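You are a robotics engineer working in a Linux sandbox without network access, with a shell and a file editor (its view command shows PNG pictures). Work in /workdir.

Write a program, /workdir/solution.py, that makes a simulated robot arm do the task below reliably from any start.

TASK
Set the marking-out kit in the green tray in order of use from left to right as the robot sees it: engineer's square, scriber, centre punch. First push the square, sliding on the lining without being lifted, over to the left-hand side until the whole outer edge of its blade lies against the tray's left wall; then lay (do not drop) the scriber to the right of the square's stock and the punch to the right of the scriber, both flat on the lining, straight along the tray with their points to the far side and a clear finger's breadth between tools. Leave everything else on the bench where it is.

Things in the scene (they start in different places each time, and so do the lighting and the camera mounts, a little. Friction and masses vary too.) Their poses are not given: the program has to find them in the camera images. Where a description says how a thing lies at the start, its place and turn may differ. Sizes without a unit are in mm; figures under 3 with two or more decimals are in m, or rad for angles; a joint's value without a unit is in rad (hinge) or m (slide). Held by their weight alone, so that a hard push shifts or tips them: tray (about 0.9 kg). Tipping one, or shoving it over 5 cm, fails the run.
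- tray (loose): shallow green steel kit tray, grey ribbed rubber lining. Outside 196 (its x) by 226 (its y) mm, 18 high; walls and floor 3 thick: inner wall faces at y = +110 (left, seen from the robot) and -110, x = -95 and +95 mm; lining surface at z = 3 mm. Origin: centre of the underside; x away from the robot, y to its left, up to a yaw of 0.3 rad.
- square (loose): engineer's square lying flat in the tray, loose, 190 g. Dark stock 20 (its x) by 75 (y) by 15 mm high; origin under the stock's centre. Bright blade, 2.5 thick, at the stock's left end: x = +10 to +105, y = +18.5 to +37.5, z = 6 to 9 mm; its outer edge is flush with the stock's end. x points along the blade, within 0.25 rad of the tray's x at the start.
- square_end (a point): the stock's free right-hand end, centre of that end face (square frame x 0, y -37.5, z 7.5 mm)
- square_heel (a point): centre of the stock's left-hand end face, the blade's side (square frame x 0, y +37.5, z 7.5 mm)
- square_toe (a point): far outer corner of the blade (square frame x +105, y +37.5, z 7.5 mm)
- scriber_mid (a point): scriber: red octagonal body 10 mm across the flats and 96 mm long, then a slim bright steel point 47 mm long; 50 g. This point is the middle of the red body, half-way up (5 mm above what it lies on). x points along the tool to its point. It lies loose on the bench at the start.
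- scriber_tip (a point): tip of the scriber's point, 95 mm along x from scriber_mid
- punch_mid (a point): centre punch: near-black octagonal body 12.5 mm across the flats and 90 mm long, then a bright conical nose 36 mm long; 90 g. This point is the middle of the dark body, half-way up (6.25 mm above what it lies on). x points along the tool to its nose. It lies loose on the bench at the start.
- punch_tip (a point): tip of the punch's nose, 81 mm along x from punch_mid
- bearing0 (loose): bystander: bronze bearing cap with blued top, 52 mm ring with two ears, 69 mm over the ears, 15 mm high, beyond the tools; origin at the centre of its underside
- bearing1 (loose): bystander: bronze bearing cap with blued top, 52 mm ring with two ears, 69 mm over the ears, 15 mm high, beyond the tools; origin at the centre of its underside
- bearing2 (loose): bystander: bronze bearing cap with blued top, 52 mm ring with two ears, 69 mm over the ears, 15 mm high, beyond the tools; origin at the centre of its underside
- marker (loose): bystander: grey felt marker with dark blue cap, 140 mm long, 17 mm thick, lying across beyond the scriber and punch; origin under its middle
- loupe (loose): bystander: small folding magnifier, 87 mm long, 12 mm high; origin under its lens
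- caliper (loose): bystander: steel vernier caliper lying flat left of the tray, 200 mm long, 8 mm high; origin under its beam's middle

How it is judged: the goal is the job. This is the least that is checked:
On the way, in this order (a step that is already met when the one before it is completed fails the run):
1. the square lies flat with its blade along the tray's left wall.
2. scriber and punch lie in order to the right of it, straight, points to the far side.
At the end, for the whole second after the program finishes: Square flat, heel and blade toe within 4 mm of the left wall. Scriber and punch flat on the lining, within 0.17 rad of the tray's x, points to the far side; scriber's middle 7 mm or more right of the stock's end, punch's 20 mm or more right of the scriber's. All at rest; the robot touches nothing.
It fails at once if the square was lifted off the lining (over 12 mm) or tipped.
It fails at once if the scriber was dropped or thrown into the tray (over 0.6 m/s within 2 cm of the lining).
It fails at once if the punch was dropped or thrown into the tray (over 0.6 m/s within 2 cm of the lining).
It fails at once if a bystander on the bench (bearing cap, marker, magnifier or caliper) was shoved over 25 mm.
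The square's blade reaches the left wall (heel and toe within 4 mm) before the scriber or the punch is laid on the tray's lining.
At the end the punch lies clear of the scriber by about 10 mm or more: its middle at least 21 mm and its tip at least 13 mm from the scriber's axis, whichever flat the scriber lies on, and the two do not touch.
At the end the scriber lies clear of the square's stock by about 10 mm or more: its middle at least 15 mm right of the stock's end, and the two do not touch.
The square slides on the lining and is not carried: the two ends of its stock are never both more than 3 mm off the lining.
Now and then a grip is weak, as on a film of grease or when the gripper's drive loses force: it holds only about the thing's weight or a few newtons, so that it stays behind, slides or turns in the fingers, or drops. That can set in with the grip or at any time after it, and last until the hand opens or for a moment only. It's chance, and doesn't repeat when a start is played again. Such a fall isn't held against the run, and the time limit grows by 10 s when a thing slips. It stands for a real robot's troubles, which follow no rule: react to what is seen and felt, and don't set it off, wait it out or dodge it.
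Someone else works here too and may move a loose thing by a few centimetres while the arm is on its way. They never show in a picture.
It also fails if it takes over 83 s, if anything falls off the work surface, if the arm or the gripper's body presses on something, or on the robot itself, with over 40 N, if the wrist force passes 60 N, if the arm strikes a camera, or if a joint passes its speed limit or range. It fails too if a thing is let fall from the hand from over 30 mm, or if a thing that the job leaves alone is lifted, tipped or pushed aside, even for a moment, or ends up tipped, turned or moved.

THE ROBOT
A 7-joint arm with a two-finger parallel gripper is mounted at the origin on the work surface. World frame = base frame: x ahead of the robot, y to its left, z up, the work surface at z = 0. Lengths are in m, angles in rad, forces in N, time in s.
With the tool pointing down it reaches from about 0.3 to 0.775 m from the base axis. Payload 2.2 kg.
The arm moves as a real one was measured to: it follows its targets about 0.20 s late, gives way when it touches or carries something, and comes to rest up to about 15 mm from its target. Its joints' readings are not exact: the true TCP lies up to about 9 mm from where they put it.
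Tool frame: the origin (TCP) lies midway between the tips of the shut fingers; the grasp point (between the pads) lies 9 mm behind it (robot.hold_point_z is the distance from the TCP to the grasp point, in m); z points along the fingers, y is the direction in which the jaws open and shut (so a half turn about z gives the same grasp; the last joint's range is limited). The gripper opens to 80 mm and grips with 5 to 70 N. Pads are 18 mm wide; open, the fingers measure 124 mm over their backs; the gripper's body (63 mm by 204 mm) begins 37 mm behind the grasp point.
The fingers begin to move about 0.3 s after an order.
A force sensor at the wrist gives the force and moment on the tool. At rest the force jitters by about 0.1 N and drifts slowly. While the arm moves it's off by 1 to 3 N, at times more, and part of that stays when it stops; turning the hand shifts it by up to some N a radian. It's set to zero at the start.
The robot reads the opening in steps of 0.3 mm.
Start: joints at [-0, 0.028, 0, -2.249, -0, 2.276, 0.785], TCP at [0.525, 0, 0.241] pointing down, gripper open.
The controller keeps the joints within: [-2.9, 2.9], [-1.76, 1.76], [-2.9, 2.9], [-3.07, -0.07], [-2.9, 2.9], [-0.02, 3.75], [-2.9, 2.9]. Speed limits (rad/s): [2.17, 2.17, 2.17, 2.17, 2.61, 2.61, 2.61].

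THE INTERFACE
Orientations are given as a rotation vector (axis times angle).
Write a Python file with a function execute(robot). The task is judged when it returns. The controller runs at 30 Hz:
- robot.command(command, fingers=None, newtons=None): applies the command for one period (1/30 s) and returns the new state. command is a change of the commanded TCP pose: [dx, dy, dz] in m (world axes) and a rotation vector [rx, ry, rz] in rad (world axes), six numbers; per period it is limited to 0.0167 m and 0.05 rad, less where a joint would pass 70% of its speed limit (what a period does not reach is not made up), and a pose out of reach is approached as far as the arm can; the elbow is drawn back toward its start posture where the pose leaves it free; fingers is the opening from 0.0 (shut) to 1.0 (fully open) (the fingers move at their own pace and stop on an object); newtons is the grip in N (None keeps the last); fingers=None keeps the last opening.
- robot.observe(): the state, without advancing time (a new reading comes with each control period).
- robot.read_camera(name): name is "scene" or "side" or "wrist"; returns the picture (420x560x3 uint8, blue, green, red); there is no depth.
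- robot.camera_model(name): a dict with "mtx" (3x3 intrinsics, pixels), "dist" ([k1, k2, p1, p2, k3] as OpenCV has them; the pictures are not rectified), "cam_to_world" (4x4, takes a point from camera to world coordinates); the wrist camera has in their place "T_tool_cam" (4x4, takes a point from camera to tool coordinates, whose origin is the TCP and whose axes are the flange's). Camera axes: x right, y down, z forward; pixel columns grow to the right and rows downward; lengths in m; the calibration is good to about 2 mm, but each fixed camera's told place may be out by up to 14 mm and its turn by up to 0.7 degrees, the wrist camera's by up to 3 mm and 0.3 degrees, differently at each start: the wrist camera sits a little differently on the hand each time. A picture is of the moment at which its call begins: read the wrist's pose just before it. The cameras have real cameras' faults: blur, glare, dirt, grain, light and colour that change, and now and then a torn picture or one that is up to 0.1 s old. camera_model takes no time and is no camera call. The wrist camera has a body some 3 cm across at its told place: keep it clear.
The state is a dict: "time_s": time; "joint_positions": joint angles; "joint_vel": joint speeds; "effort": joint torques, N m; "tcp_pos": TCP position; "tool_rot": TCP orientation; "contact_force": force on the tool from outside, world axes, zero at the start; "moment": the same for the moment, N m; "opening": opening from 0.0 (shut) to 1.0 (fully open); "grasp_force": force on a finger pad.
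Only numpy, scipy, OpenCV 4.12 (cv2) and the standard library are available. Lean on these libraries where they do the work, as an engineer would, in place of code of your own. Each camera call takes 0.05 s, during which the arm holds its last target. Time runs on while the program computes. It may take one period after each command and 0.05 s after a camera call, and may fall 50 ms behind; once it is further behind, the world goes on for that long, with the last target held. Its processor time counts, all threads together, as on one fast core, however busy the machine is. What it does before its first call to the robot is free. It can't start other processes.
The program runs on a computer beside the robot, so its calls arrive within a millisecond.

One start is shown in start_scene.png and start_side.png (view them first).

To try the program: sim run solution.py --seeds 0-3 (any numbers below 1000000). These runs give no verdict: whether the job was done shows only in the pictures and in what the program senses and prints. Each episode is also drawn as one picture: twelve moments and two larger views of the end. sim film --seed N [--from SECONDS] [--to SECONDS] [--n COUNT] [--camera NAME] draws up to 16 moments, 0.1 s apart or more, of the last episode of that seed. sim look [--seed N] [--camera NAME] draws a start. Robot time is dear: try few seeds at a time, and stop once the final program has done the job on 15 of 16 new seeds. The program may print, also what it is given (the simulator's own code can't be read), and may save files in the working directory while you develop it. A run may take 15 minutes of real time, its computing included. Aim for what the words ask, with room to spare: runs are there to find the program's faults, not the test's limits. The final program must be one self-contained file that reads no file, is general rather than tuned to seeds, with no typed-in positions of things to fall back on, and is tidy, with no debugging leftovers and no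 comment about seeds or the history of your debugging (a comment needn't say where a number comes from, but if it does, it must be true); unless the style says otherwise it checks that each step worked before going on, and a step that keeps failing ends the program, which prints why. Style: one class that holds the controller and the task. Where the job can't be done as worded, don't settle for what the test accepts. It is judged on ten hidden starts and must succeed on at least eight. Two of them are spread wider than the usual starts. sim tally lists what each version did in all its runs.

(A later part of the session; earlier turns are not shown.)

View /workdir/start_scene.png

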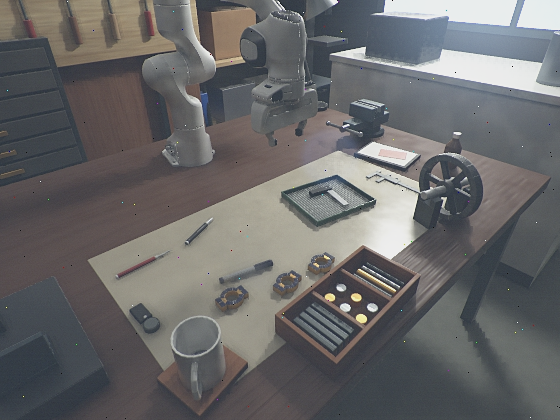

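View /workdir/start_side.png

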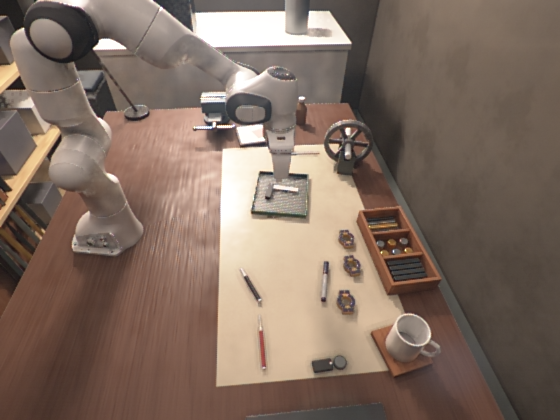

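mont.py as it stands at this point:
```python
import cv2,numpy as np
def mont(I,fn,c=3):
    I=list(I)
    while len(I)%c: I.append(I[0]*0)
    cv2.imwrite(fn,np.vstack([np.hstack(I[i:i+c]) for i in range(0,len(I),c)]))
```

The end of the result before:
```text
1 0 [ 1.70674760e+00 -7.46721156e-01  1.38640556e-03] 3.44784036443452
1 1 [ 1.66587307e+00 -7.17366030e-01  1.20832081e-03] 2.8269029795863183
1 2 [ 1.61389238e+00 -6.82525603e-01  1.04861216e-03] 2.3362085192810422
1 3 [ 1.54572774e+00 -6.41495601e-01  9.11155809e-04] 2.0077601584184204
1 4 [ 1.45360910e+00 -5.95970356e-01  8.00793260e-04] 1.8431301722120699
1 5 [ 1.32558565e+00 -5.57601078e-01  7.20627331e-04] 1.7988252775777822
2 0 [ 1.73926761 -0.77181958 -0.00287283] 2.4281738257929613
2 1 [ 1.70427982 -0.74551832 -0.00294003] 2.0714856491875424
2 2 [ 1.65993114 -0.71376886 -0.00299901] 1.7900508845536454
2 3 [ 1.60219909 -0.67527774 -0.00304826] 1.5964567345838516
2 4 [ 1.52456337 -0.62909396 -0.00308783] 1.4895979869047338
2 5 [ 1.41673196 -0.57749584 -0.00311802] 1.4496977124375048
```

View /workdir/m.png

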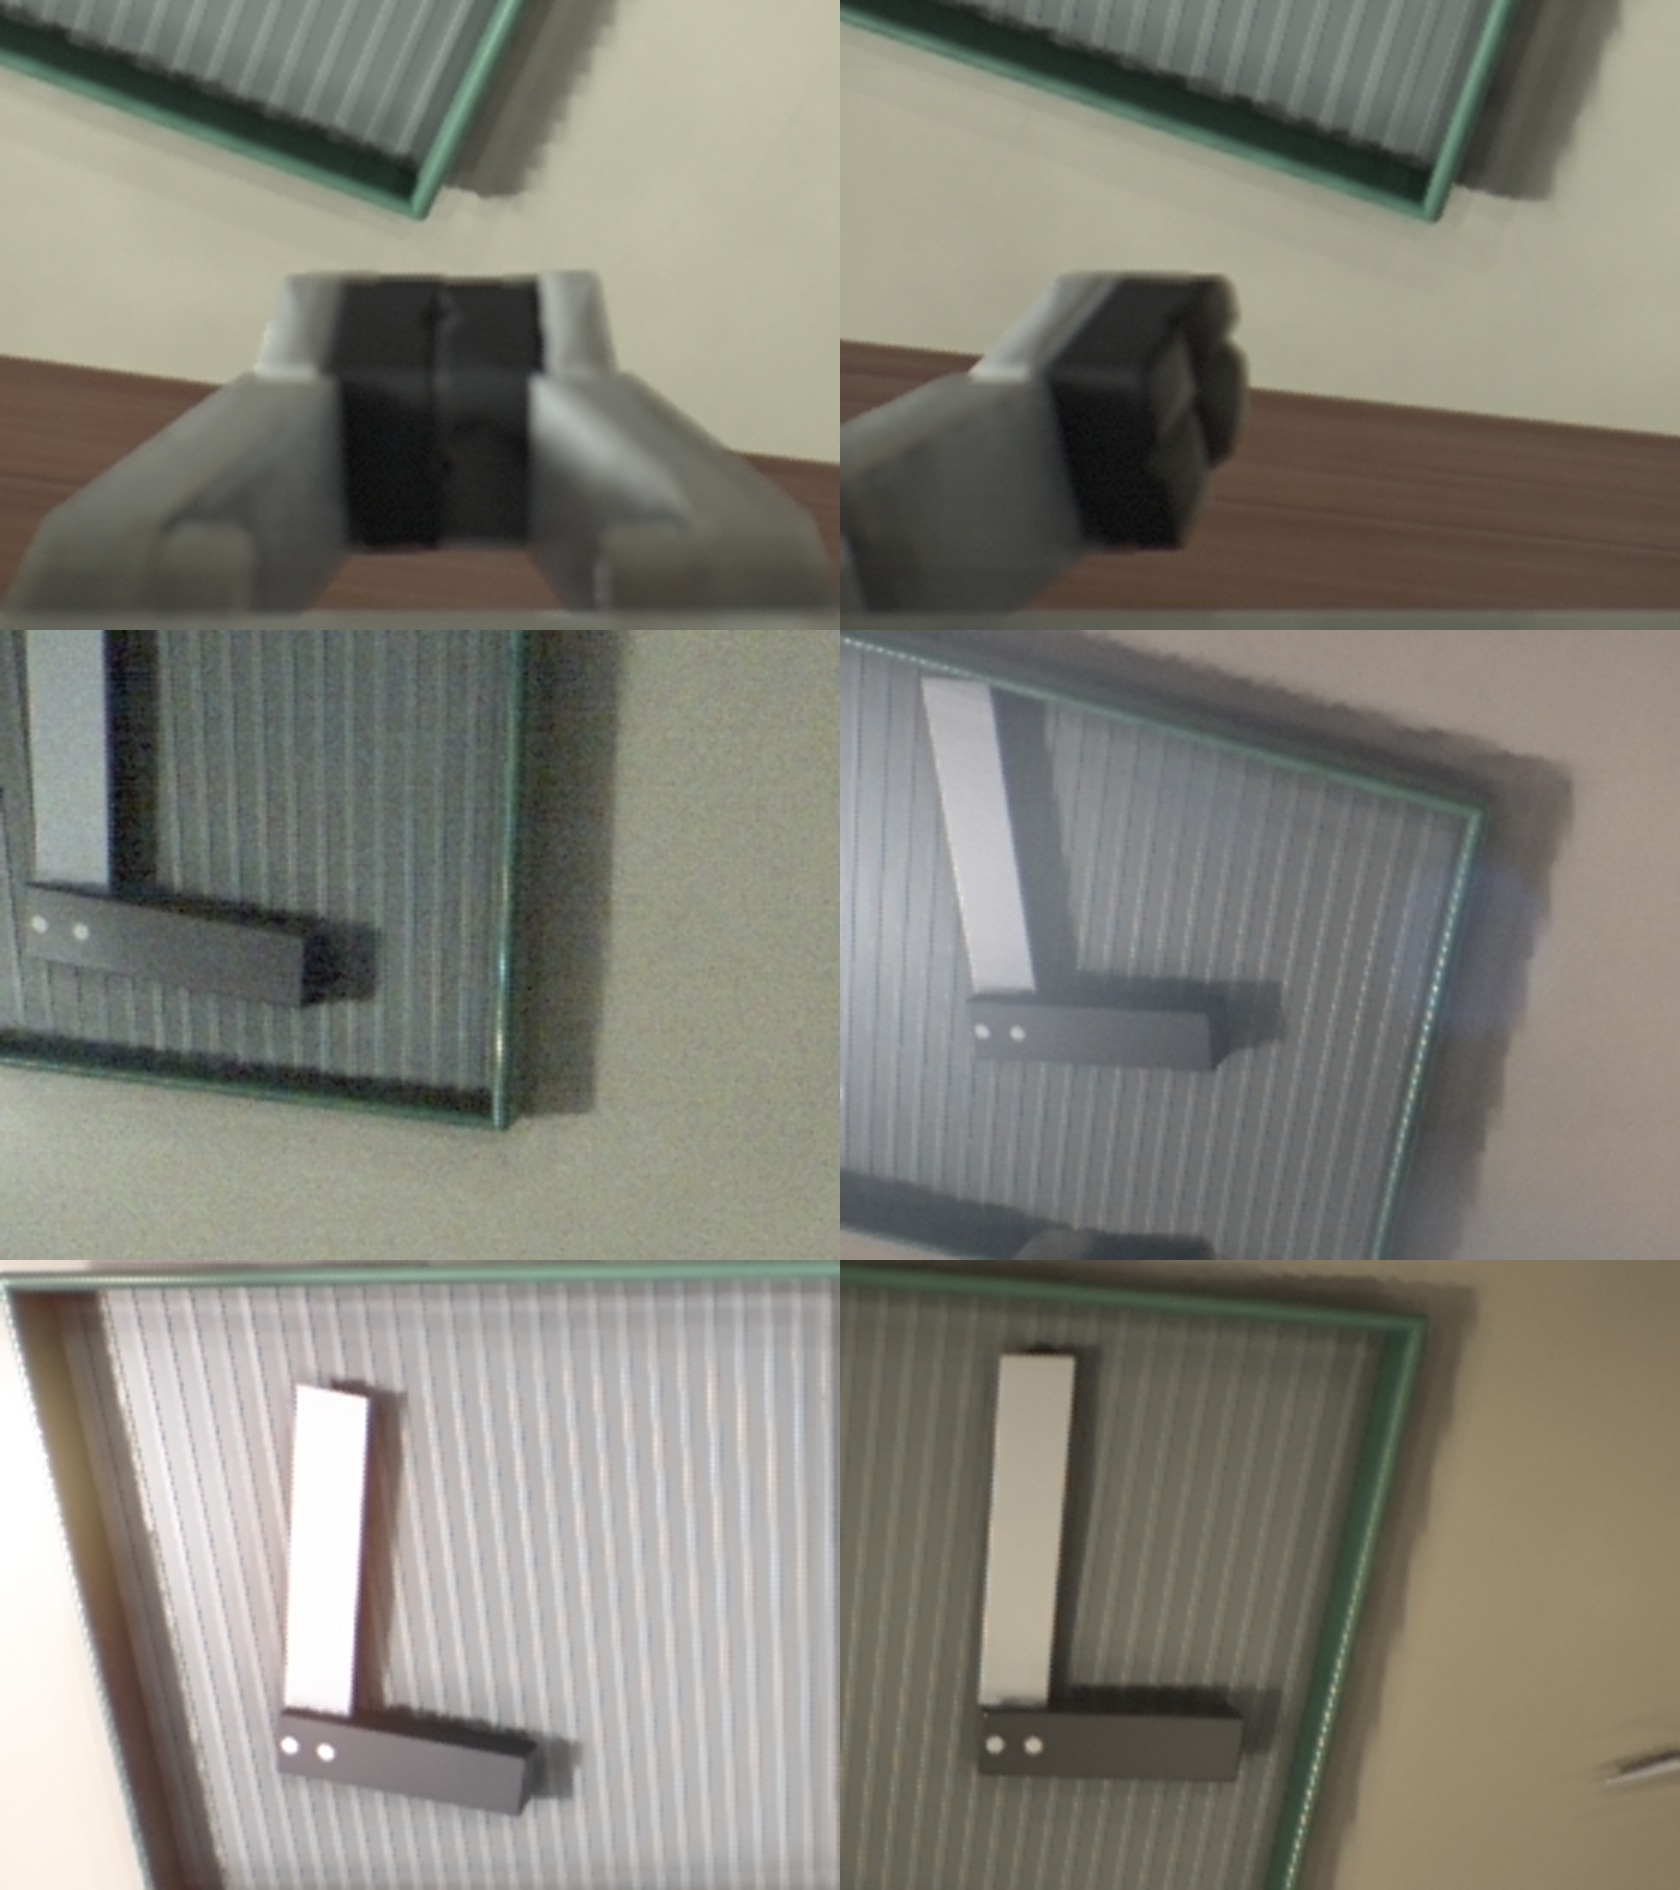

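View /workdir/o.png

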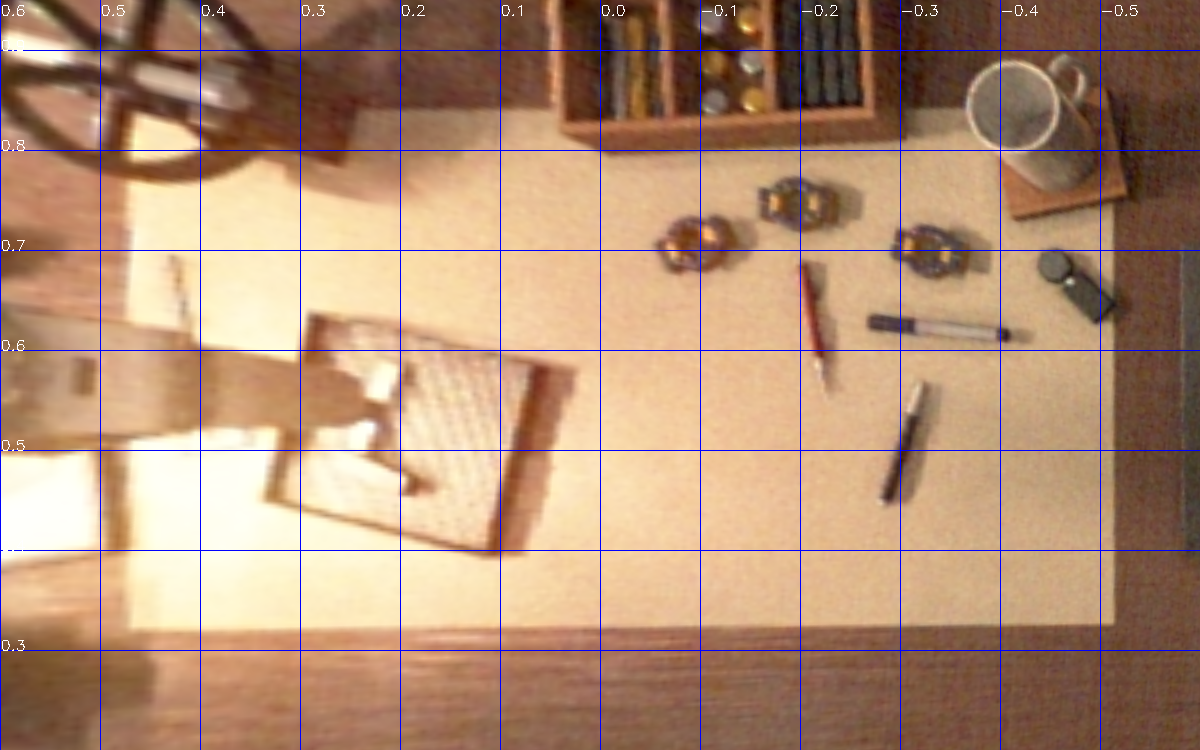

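```bash
cd /workdir; cat > p1.py <<'E'
"""Set out the marking-out kit in its tray: square, scriber, centre punch.

Everything is found with the wrist camera: a coarse search over top-down plans of
the picture, then a least-squares fit of the thing's known edges. Heights are found
by touch. A pose is (x, y, yaw) on the bench; units are m, rad, N and s.
"""
from collections import deque
from itertools import product
from types import SimpleNamespace

import cv2
import numpy as np
from scipy.ndimage import gaussian_filter1d
from scipy.spatial.transform import Rotation

MM = 1e-3

# The things
LINING = 3 * MM
WALL_X, WALL_Y = 95 * MM, 110 * MM              # inner faces of the tray's walls
RIM_X, RIM_Y, RIM_Z = 96.5 * MM, 111.5 * MM, 17 * MM
STOCK_X, STOCK_Y = 10 * MM, 37.5 * MM           # half sizes of the square's stock
BLADE_TOE, BLADE_INNER, BLADE_TOP = 105 * MM, 18.5 * MM, 9 * MM
# half: half the body's length; balance: centre of mass ahead of the body's middle;
# lane: the tool's y in the tray; shade: the picture channel in which its body stands out
SCRIBER = SimpleNamespace(name="scriber", radius=5 * MM, half=48 * MM, tip=95 * MM,
                          balance=5 * MM, lane=2 * MM, shade="red")
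PUNCH = SimpleNamespace(name="punch", radius=6.25 * MM, half=45 * MM, tip=81 * MM,
                        balance=6 * MM, lane=-40 * MM, shade="dark")

# The robot
PAD_HALF, FINGER = 10 * MM, 14.5 * MM           # a fingertip's half width and thickness
FULL_OPENING = 80 * MM
REACH = (0.28, 0.775)


# ---------------------------------------------------------------- plane geometry

def wrap(angle):
    return (angle + np.pi) % (2 * np.pi) - np.pi


def turn(yaw):
    return np.array([[np.cos(yaw), -np.sin(yaw)], [np.sin(yaw), np.cos(yaw)]])


def compose(frame, x, y, yaw=0.0):
    """World pose of the pose (x, y, yaw) given in `frame`."""
    return np.r_[frame[:2] + turn(frame[2]) @ (x, y), frame[2] + yaw]


def relative(frame, pose):
    """The world `pose` as seen in `frame`."""
    return np.r_[turn(-frame[2]) @ (pose[:2] - frame[:2]), wrap(pose[2] - frame[2])]


# ---------------------------------------------------------------- vision

def make_view(picture, clear, mtx, cam_to_world):
    """Split a rectified picture into channels that depend little on the light."""
    bgr = cv2.GaussianBlur(picture.astype(np.float32), (0, 0), 0.7)
    typical = np.median(bgr[:300:6, ::6].reshape(-1, 3), axis=0)
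    blue, green, red = (c / max(float(t), 1.0) for c, t in zip(cv2.split(bgr), typical))
    log_blue, log_green, log_red = (cv2.log(c + 0.1) for c in (blue, green, red))
    channels = dict(bright=log_red, dark=-log_red, red=log_red - log_green,
                    blue=log_blue - log_green, green=green - 0.7 * red - 0.3 * blue, clear=clear)
    return SimpleNamespace(channels=channels, eye=cam_to_world[:3, 3],
                           projection=mtx @ np.linalg.inv(cam_to_world)[:3])


def plan(view, channel, frame, z, half, step):
    """Top-down plan of a channel at height z, reaching `half` = (x, y) cells of size
    `step` to each side of `frame`. Rows run along the frame's x, columns along its y."""
    axes = turn(frame[2]) * step
    corner = frame[:2] - axes @ half
    to_world = np.array([[axes[0, 1], axes[0, 0], corner[0]],
                         [axes[1, 1], axes[1, 0], corner[1]], [0, 0, z], [0, 0, 1]])
    border = cv2.BORDER_CONSTANT if channel == "clear" else cv2.BORDER_REPLICATE
    return cv2.warpPerspective(view.channels[channel], view.projection @ to_world,
                               (2 * half[1] + 1, 2 * half[0] + 1), borderMode=border,
                               flags=cv2.INTER_LINEAR | cv2.WARP_INVERSE_MAP)


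def search(view, centre, z, span, yaws, size, step, score, allowed=None):
    """Best (score, pose) within `span` of `centre`, for a thing of half extent `size`.

    score(box) rates all places at once; box(channel, x, y, length, width) is the mean
    of a channel over a rectangle centred at (x, y) in the thing's frame.
    allowed(x, y) masks the places in world coordinates."""
    n = int(span / step)
    half = tuple(n + int(s / step) + 2 for s in size)
    cells = np.arange(-n, n + 1, dtype=np.float32) * step
    best = (-np.inf, None)
    for yaw in yaws:
        frame, plans, means = np.r_[centre[:2], yaw], {}, {}

        def box(channel, x, y, length, width):
            kernel = (2 * int(width / step / 2) + 1, 2 * int(length / step / 2) + 1)
            if channel not in plans:
                plans[channel] = plan(view, channel, frame, z, half, step)
            if (channel, kernel) not in means:
                means[channel, kernel] = cv2.blur(plans[channel], kernel)
            i, j = half[0] + round(x / step), half[1] + round(y / step)
            return means[channel, kernel][i - n:i + n + 1, j - n:j + n + 1]

        scores = score(box)
        if allowed is not None:
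            x, y = (float(c) + float(a) * cells[:, None] + float(b) * cells
                    for c, (a, b) in zip(centre, turn(yaw)))
            scores = np.where(allowed(x, y), scores, -np.inf)
        i, j = np.unravel_index(np.argmax(scores), scores.shape)
        if scores[i, j] > best[0]:
            best = (float(scores[i, j]), compose(frame, cells[i], cells[j]))
    return best


def edge(start, end, z, pieces):
    """A straight edge as rows (x0, y0, x1, y1, z); the thing lies to its left."""
    knots = np.linspace(start, end, pieces + 1)
    return np.c_[knots[:-1], knots[1:], np.full(pieces, z)]


def profiles(view, channel, pose, z, edges, offsets):
    """A channel's mean profile across each edge, outward, and which edges are in sight."""
    start, end = (pose[:2] + edges[:, k:k + 2] @ turn(pose[2]).T for k in (0, 2))
    normal = (end - start)[:, ::-1] * (1, -1)
    normal /= np.linalg.norm(normal, axis=1, keepdims=True)
    along = np.linspace(start, end, 12, axis=1)
    xy = along[:, :, None] + normal[:, None, None] * offsets[:, None]
    p = view.projection
    uvw = xy @ p[:, :2].T + (edges[:, 4] + z)[:, None, None, None] * p[:, 2] + p[:, 3]
    uv = (uvw[..., :2] / uvw[..., 2:]).astype(np.float32).reshape(-1, len(offsets), 2)
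    values, clear = (cv2.remap(view.channels[c], uv, None, cv2.INTER_LINEAR).reshape(xy.shape[:3])
                     for c in (channel, "clear"))
    return values.mean(axis=1), clear.min(axis=(1, 2)) > 0.5, (start + end) / 2, normal


def fit(view, channel, pose, z, edges, contrast, ridge=False, free_z=False, windows=(6, 3, 2)):
    """Refine a pose so that the edges fall on steps (or ridges) of a channel.

    Returns the pose, the height, and per edge whether it is in sight and was matched."""
    pose, pitch = np.array(pose, float), 0.25 * MM
    for window in np.array(windows) * MM:
        offsets = np.arange(-window - 3 * MM, window + 3.1 * MM, pitch)
        values, seen, middle, normal = profiles(view, channel, pose, z, edges, offsets)
        if ridge:
            response = gaussian_filter1d(values, 3) - gaussian_filter1d(values, 10)
        else:
            response = -7.5 * gaussian_filter1d(values, 3, order=1)
        response[:, np.abs(offsets) > window] = -np.inf
        shift, strength = offsets[response.argmax(axis=1)], response.max(axis=1)
        found = seen & (strength > contrast)
        arm = middle - pose[:2]
        parallax = ((middle - view.eye[:2]) * normal).sum(axis=1) / (view.eye[2] - z - edges[:, 4])
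        jacobian = np.c_[normal, (arm[:, 0] * normal[:, 1] - arm[:, 1] * normal[:, 0]) / 0.05,
                         parallax * free_z]
        weight = found * 1.0
        for scale in (3 * MM, 2 * MM, 1 * MM, 0.7 * MM, 0.7 * MM):
            change = np.linalg.solve(jacobian.T * weight @ jacobian + 0.01 * np.eye(4),
                                     jacobian.T * weight @ shift)
            residual = shift - jacobian @ change
            weight = found / (1 + (residual / scale) ** 2)
        pose += change[:3] / (1, 1, 0.05)
        z += change[3]
    return SimpleNamespace(pose=pose, z=z, seen=seen, matched=found & (np.abs(residual) < 1.2 * MM))


def fit_tray(view, guess):
    """The tray's pose and apparent height from its green rim, or None."""
    corners = np.array([(1, -1), (1, 1), (-1, 1), (-1, -1), (1, -1)]) * (RIM_X, RIM_Y)
    edges = np.vstack([edge(a, b, RIM_Z, 10) for a, b in zip(corners, corners[1:])])
    result = fit(view, "green", guess, 0.0, edges, 0.008, ridge=True, free_z=True, windows=(8, 4, 2))
    walls = (result.matched.reshape(4, -1).sum(axis=1) >= 3).sum()
    return result if walls >= 3 and result.matched.sum() > 0.55 * result.seen.sum() else None


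def find_tray(view, centre, span):
    green = cv2.GaussianBlur(view.channels["green"], (0, 0), 1.0)
    ridges = cv2.morphologyEx(green, cv2.MORPH_TOPHAT, np.ones((15, 15), np.uint8))
    view.channels["rim"] = np.minimum(ridges, 0.15) * view.channels["clear"]
    view.channels["rim"][[0, -1]] = view.channels["rim"][:, [0, -1]] = 0

    def score(box):
        return sum(box("rim", s * RIM_X, 0, 8 * MM, 2 * RIM_Y) + box("rim", 0, s * RIM_Y, 2 * RIM_X, 8 * MM)
                   for s in (-1, 1))

    _, pose = search(view, centre, RIM_Z, span, np.arange(-0.6, 0.61, 0.04), (RIM_X, RIM_Y), 3 * MM, score)
    return fit_tray(view, pose)


def fit_square(view, guess, z):
    """The square's pose from the outline of its bright blade, or None."""
    a, b, c, d = ((STOCK_X, BLADE_INNER), (BLADE_TOE, BLADE_INNER), (BLADE_TOE, STOCK_Y), (STOCK_X, STOCK_Y))
    edges = np.vstack([edge(a, b, BLADE_TOP, 8), edge(c, d, BLADE_TOP, 8),
                       edge(b, c, BLADE_TOP, 2), edge(d, a, BLADE_TOP, 2)])
    result = fit(view, "bright", guess, z + LINING, edges, 0.04, windows=(5, 3, 2))
    sides, ends = result.matched[:16].sum(), result.matched[16:].sum()
    return result.pose if sides >= max(6, 0.55 * result.seen[:16].sum()) and ends else None


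def find_square(view, tray):
    length, width = BLADE_TOE - STOCK_X, STOCK_Y - BLADE_INNER

    def score(box):
        total = 0
        for x in (-length / 3, 0, length / 3):
            core = box("bright", x, 0, length / 3, width - 4 * MM)
            left, right = (core - box("bright", x, s * (width / 2 + 2.5 * MM), length / 3, 3 * MM) for s in (1, -1))
            total = total + np.minimum(left, right) + 0.25 * (left + right)
        for s in (-1, 1):
            inside, outside = (box("bright", s * (length / 2 + d), 0, 4 * MM, width - 4 * MM) for d in (-3 * MM, 3 * MM))
            total = total + 0.5 * np.minimum(inside - outside, 0.5)
        return total

    def in_tray(x, y):
        (a, b), (c, d) = turn(-tray.pose[2]).tolist()
        x, y = x - float(tray.pose[0]), y - float(tray.pose[1])
        return (np.abs(a * x + b * y - 12 * MM) < 45 * MM) & (np.abs(c * x + d * y - 28 * MM) < 78 * MM)

    _, blade = search(view, compose(tray.pose, 12 * MM, 28 * MM), tray.z + LINING + BLADE_TOP, 95 * MM,
                      tray.pose[2] + np.arange(-0.6, 0.61, 0.05), (length / 2 + 6 * MM, width), 1.5 * MM,
                      score, in_tray)
    return fit_square(view, compose(blade, -STOCK_X - length / 2, -BLADE_INNER - width / 2), tray.z)


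def fit_tool(view, tool, guess, z, windows=(5, 3, 2)):
    """A tool's pose from the outline of its body, lying on height z, or None."""
    h, r = tool.half, tool.radius * 1.04
    edges = np.vstack([edge((-h, -r), (h, -r), r, 8), edge((h, r), (-h, r), r, 8),
                       edge((h, -r / 2), (h, r / 2), 1.7 * r, 1), edge((-h, r / 2), (-h, -r / 2), 1.7 * r, 1)])
    result = fit(view, tool.shade, guess, z, edges, 0.05, windows=windows)
    sides, ends = result.matched[:16].sum(), result.matched[16:].sum()
    return result.pose if sides >= max(3, 0.55 * result.seen[:16].sum()) and ends else None


def point_evidence(view, tool, pose, z):
    """How much more the pose's front end looks like a steel point than its rear end."""
    offsets = np.arange(-7, 7.1, 0.5) * MM
    edges = np.vstack([edge((s * (tool.half + 7 * MM), 0), (s * (tool.half + 31 * MM), 0), tool.radius, 3)
                       for s in (1, -1)])
    strength = 0
    for channel in ("bright", "blue"):
        values, seen, _, _ = profiles(view, channel, pose, z, edges, offsets)
        values = gaussian_filter1d(values, 1.2)
        core = values[:, 9:-9].max(axis=1)
        left, right = core - values[:, :13].min(axis=1), core - values[:, -13:].min(axis=1)
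        strength = strength + np.sqrt(np.maximum(left, 0) * np.maximum(right, 0))
    strength, seen = strength.reshape(2, 3), seen.reshape(2, 3)
    if not seen[:, 0].all():
        return 0.0
    front, rear = (np.exp(np.log(s[k] + 0.01).mean()) for s, k in zip(strength, seen))
    return float(np.log(front / rear))


def find_tool(view, tool, centre, span, z, allowed):
    """The best match to a tool near `centre`: its score, pose and sureness of direction."""
    third, flank = 2 * tool.half / 3 - 2 * MM, tool.radius + 5 * MM

    def score(box):
        cores = [box(tool.shade, x, 0, third, 1.4 * tool.radius) for x in (-third, 0, third)]
        terms = []
        for x, core in zip((-third, 0, third), cores):
            left, right = (core - box(tool.shade, x, y, third, 5 * MM) for y in (flank, -flank))
            terms.append(0.5 * np.minimum(left, right) + 0.25 * (left + right))
        for x, core in ((-tool.half - 6 * MM, cores[0]), (tool.half + 6 * MM, cores[2])):
            terms.append(1.5 * (core - box(tool.shade, x, 0, 9 * MM, 5 * MM)))
        total = 0.7 * np.minimum.reduce(terms) + 0.06 * sum(terms)
        if tool is PUNCH:
            total -= np.abs(box("red", 0, 0, 2 * tool.half, 1.4 * tool.radius))
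        return np.where(box("clear", 0, 0, 2 * tool.half, 5 * MM) > 0.95, total, -1)

    value, pose = search(view, centre, z + tool.radius, span, np.arange(0, np.pi, np.pi / 32),
                         (tool.half + 12 * MM, flank + 4 * MM), 2 * MM, score, allowed)
    pose = fit_tool(view, tool, pose, z) if value > 0.15 else None
    if pose is None:
        return None
    evidence = point_evidence(view, tool, pose, z)
    pose[2] = wrap(pose[2] + np.pi * (evidence < 0))
    return SimpleNamespace(score=value, pose=pose, z=z, sure=abs(evidence))
E
cat > vt.py <<'E'
import pickle,time,sys
from mont import *
exec(open('p1.py').read())
cv2.setNumThreads(1)
def mk(im,s,c,floor=0):
    T=np.eye(4);T[:3,:3]=Rotation.from_rotvec(s['tool_rot']).as_matrix();T[:3,3]=s['tcp_pos']-np.array([0,0,floor])
    u=cv2.undistort(im,c['mtx'],c['dist']); cl=np.ones((420,560),'f4'); cl[295:]=0; cl[:2]=0;cl[:,:3]=0;cl[:,-3:]=0
    return make_view(u,cl,c['mtx'],T@c['T_tool_cam']),u
def draw(u,v,pose,pts,z,col):
    P=np.array([[*compose(pose,*p)[:2],z,1] for p in pts])@v.projection.T
    cv2.polylines(u,[np.int32(P[:,:2]/P[:,2:]*16)],True,col,1,cv2.LINE_AA,4)
def rect(a,b,c,d): return [(a,c),(b,c),(b,d),(a,d)]
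def dtray(u,v,t): draw(u,v,t.pose,rect(-RIM_X,RIM_X,-RIM_Y,RIM_Y),RIM_Z+t.z,(255,0,255))
def dsq(u,v,q,z): draw(u,v,q,rect(.01,.105,.0185,.0375),.012+z,(0,0,255));draw(u,v,q,rect(-.01,.01,-.0375,.0375),.018+z,(0,0,255))
def dtool(u,v,tool,p,z): r=tool.radius;h=tool.half; draw(u,v,p,[(-h,-r),(h,-r),(tool.tip,0),(h,r),(-h,r)],z+r,(0,255,255) if tool is SCRIBER else (255,255,0))
def allv(im,s,c,name):
    t0=time.process_time(); v,u=mk(im,s,c); t1=time.process_time()
    t=find_tray(v,s['tcp_pos'][:2]+(0,.05),.25); t2=time.process_time(); txt=[name]
    if t:
        q=find_square(v,t); dtray(u,v,t); txt.append(f'z{t.z*1e3:.1f} {t.matched.sum()}/{t.seen.sum()}')
        if q is not None: dsq(u,v,q,t.z)
    t3=time.process_time()
    for tool in (SCRIBER,PUNCH):
        f=find_tool(v,tool,s['tcp_pos'][:2],.25,0,None)
        if f: dtool(u,v,tool,f.pose,0); txt.append(f'{tool.name[0]} {f.score:.2f} {f.sure:.1f}')
    print(txt,np.round(np.diff([t0,t1,t2,t3,time.process_time()]),3))
    cv2.putText(u,' | '.join(txt),(5,400),0,.6,(255,255,255),2)
    return u
if __name__=='__main__':
    cm,log,shots=pickle.load(open('data/s0.pkl','rb'))
    O=[allv(cv2.imread(f'looks/wrist_{k}.png'),shots[0][1],cm['wrist'],str(k)) for k in range(10,40)]
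    O+=[allv(shots[i][2],shots[i][1],cm['wrist'],f's{i}') for i in (4,9)]
    mont(O[:16],'m.png',4);mont(O[16:],'o.png',4)
E
python3 vt.py
```

View /workdir/m.png

View /workdir/o.png

```text
['10', 'z3.2 23/25', 's 0.53 3.2'] [0.023 0.11  0.076 0.628]
['11', 's 0.58 2.8', 'p 0.17 2.3'] [0.036 0.109 0.    0.734]
['12', 's 0.46 2.9'] [0.017 0.06  0.    0.447]
['13', 'z4.4 35/36'] [0.016 0.058 0.041 0.444]
['14', 'z7.3 23/23'] [0.017 0.058 0.042 0.469]
['15', 'z2.5 16/16'] [0.017 0.059 0.042 0.446]
['16'] [0.016 0.073 0.    0.478]
['17', 'z8.2 39/40', 'p 0.36 2.2'] [0.017 0.06  0.045 0.476]
['18', 'z6.1 23/23', 'p 0.25 0.1'] [0.018 0.068 0.049 0.5  ]
['19', 's 0.52 3.1'] [0.019 0.064 0.    0.49 ]
['20'] [0.027 0.12  0.    0.695]
['21', 'z7.7 24/24'] [0.025 0.124 0.082 0.559]
['22', 'z5.0 35/36', 's 0.47 3.1'] [0.016 0.07  0.044 0.481]
['23', 'z5.8 25/25'] [0.017 0.061 0.062 0.544]
['24', 'z1.3 34/37', 's 0.18 0.7', 'p 0.49 0.0'] [0.023 0.098 0.044 0.658]
['25', 'z7.5 37/37', 'p 0.32 2.9'] [0.017 0.062 0.043 0.46 ]
['26', 'z1.6 21/21', 's 0.47 2.8'] [0.017 0.061 0.044 0.458]
['27', 's 0.49 2.1', 'p 0.46 0.0'] [0.017 0.058 0.    0.452]
['28'] [0.018 0.059 0.    0.455]
['29', 's 0.52 0.0'] [0.016 0.057 0.    0.459]
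['30', 'p 0.54 0.0'] [0.017 0.059 0.    0.464]
['31', 'z4.4 40/40'] [0.019 0.059 0.042 0.452]
['32'] [0.017 0.057 0.    0.444]
['33'] [0.018 0.059 0.    0.465]
['34', 'p 0.52 0.0'] [0.017 0.06  0.    0.485]
['35', 'z4.6 21/21', 'p 0.57 0.0'] [0.018 0.075 0.06  0.466]
['36', 'z4.9 27/27', 's 0.61 0.0'] [0.017 0.061 0.045 0.459]
['37'] [0.017 0.059 0.    0.443]
['38', 'z6.4 27/27', 'p 0.31 2.5'] [0.016 0.059 0.042 0.488]
['39', 'z4.4 23/23', 'p 0.57 0.0'] [0.019 0.06  0.043 0.478]
['s4', 'z1.9 29/29', 'p 0.45 0.5'] [0.018 0.069 0.047 0.511]
['s9'] [0.017 0.06  0.    0.473]
```

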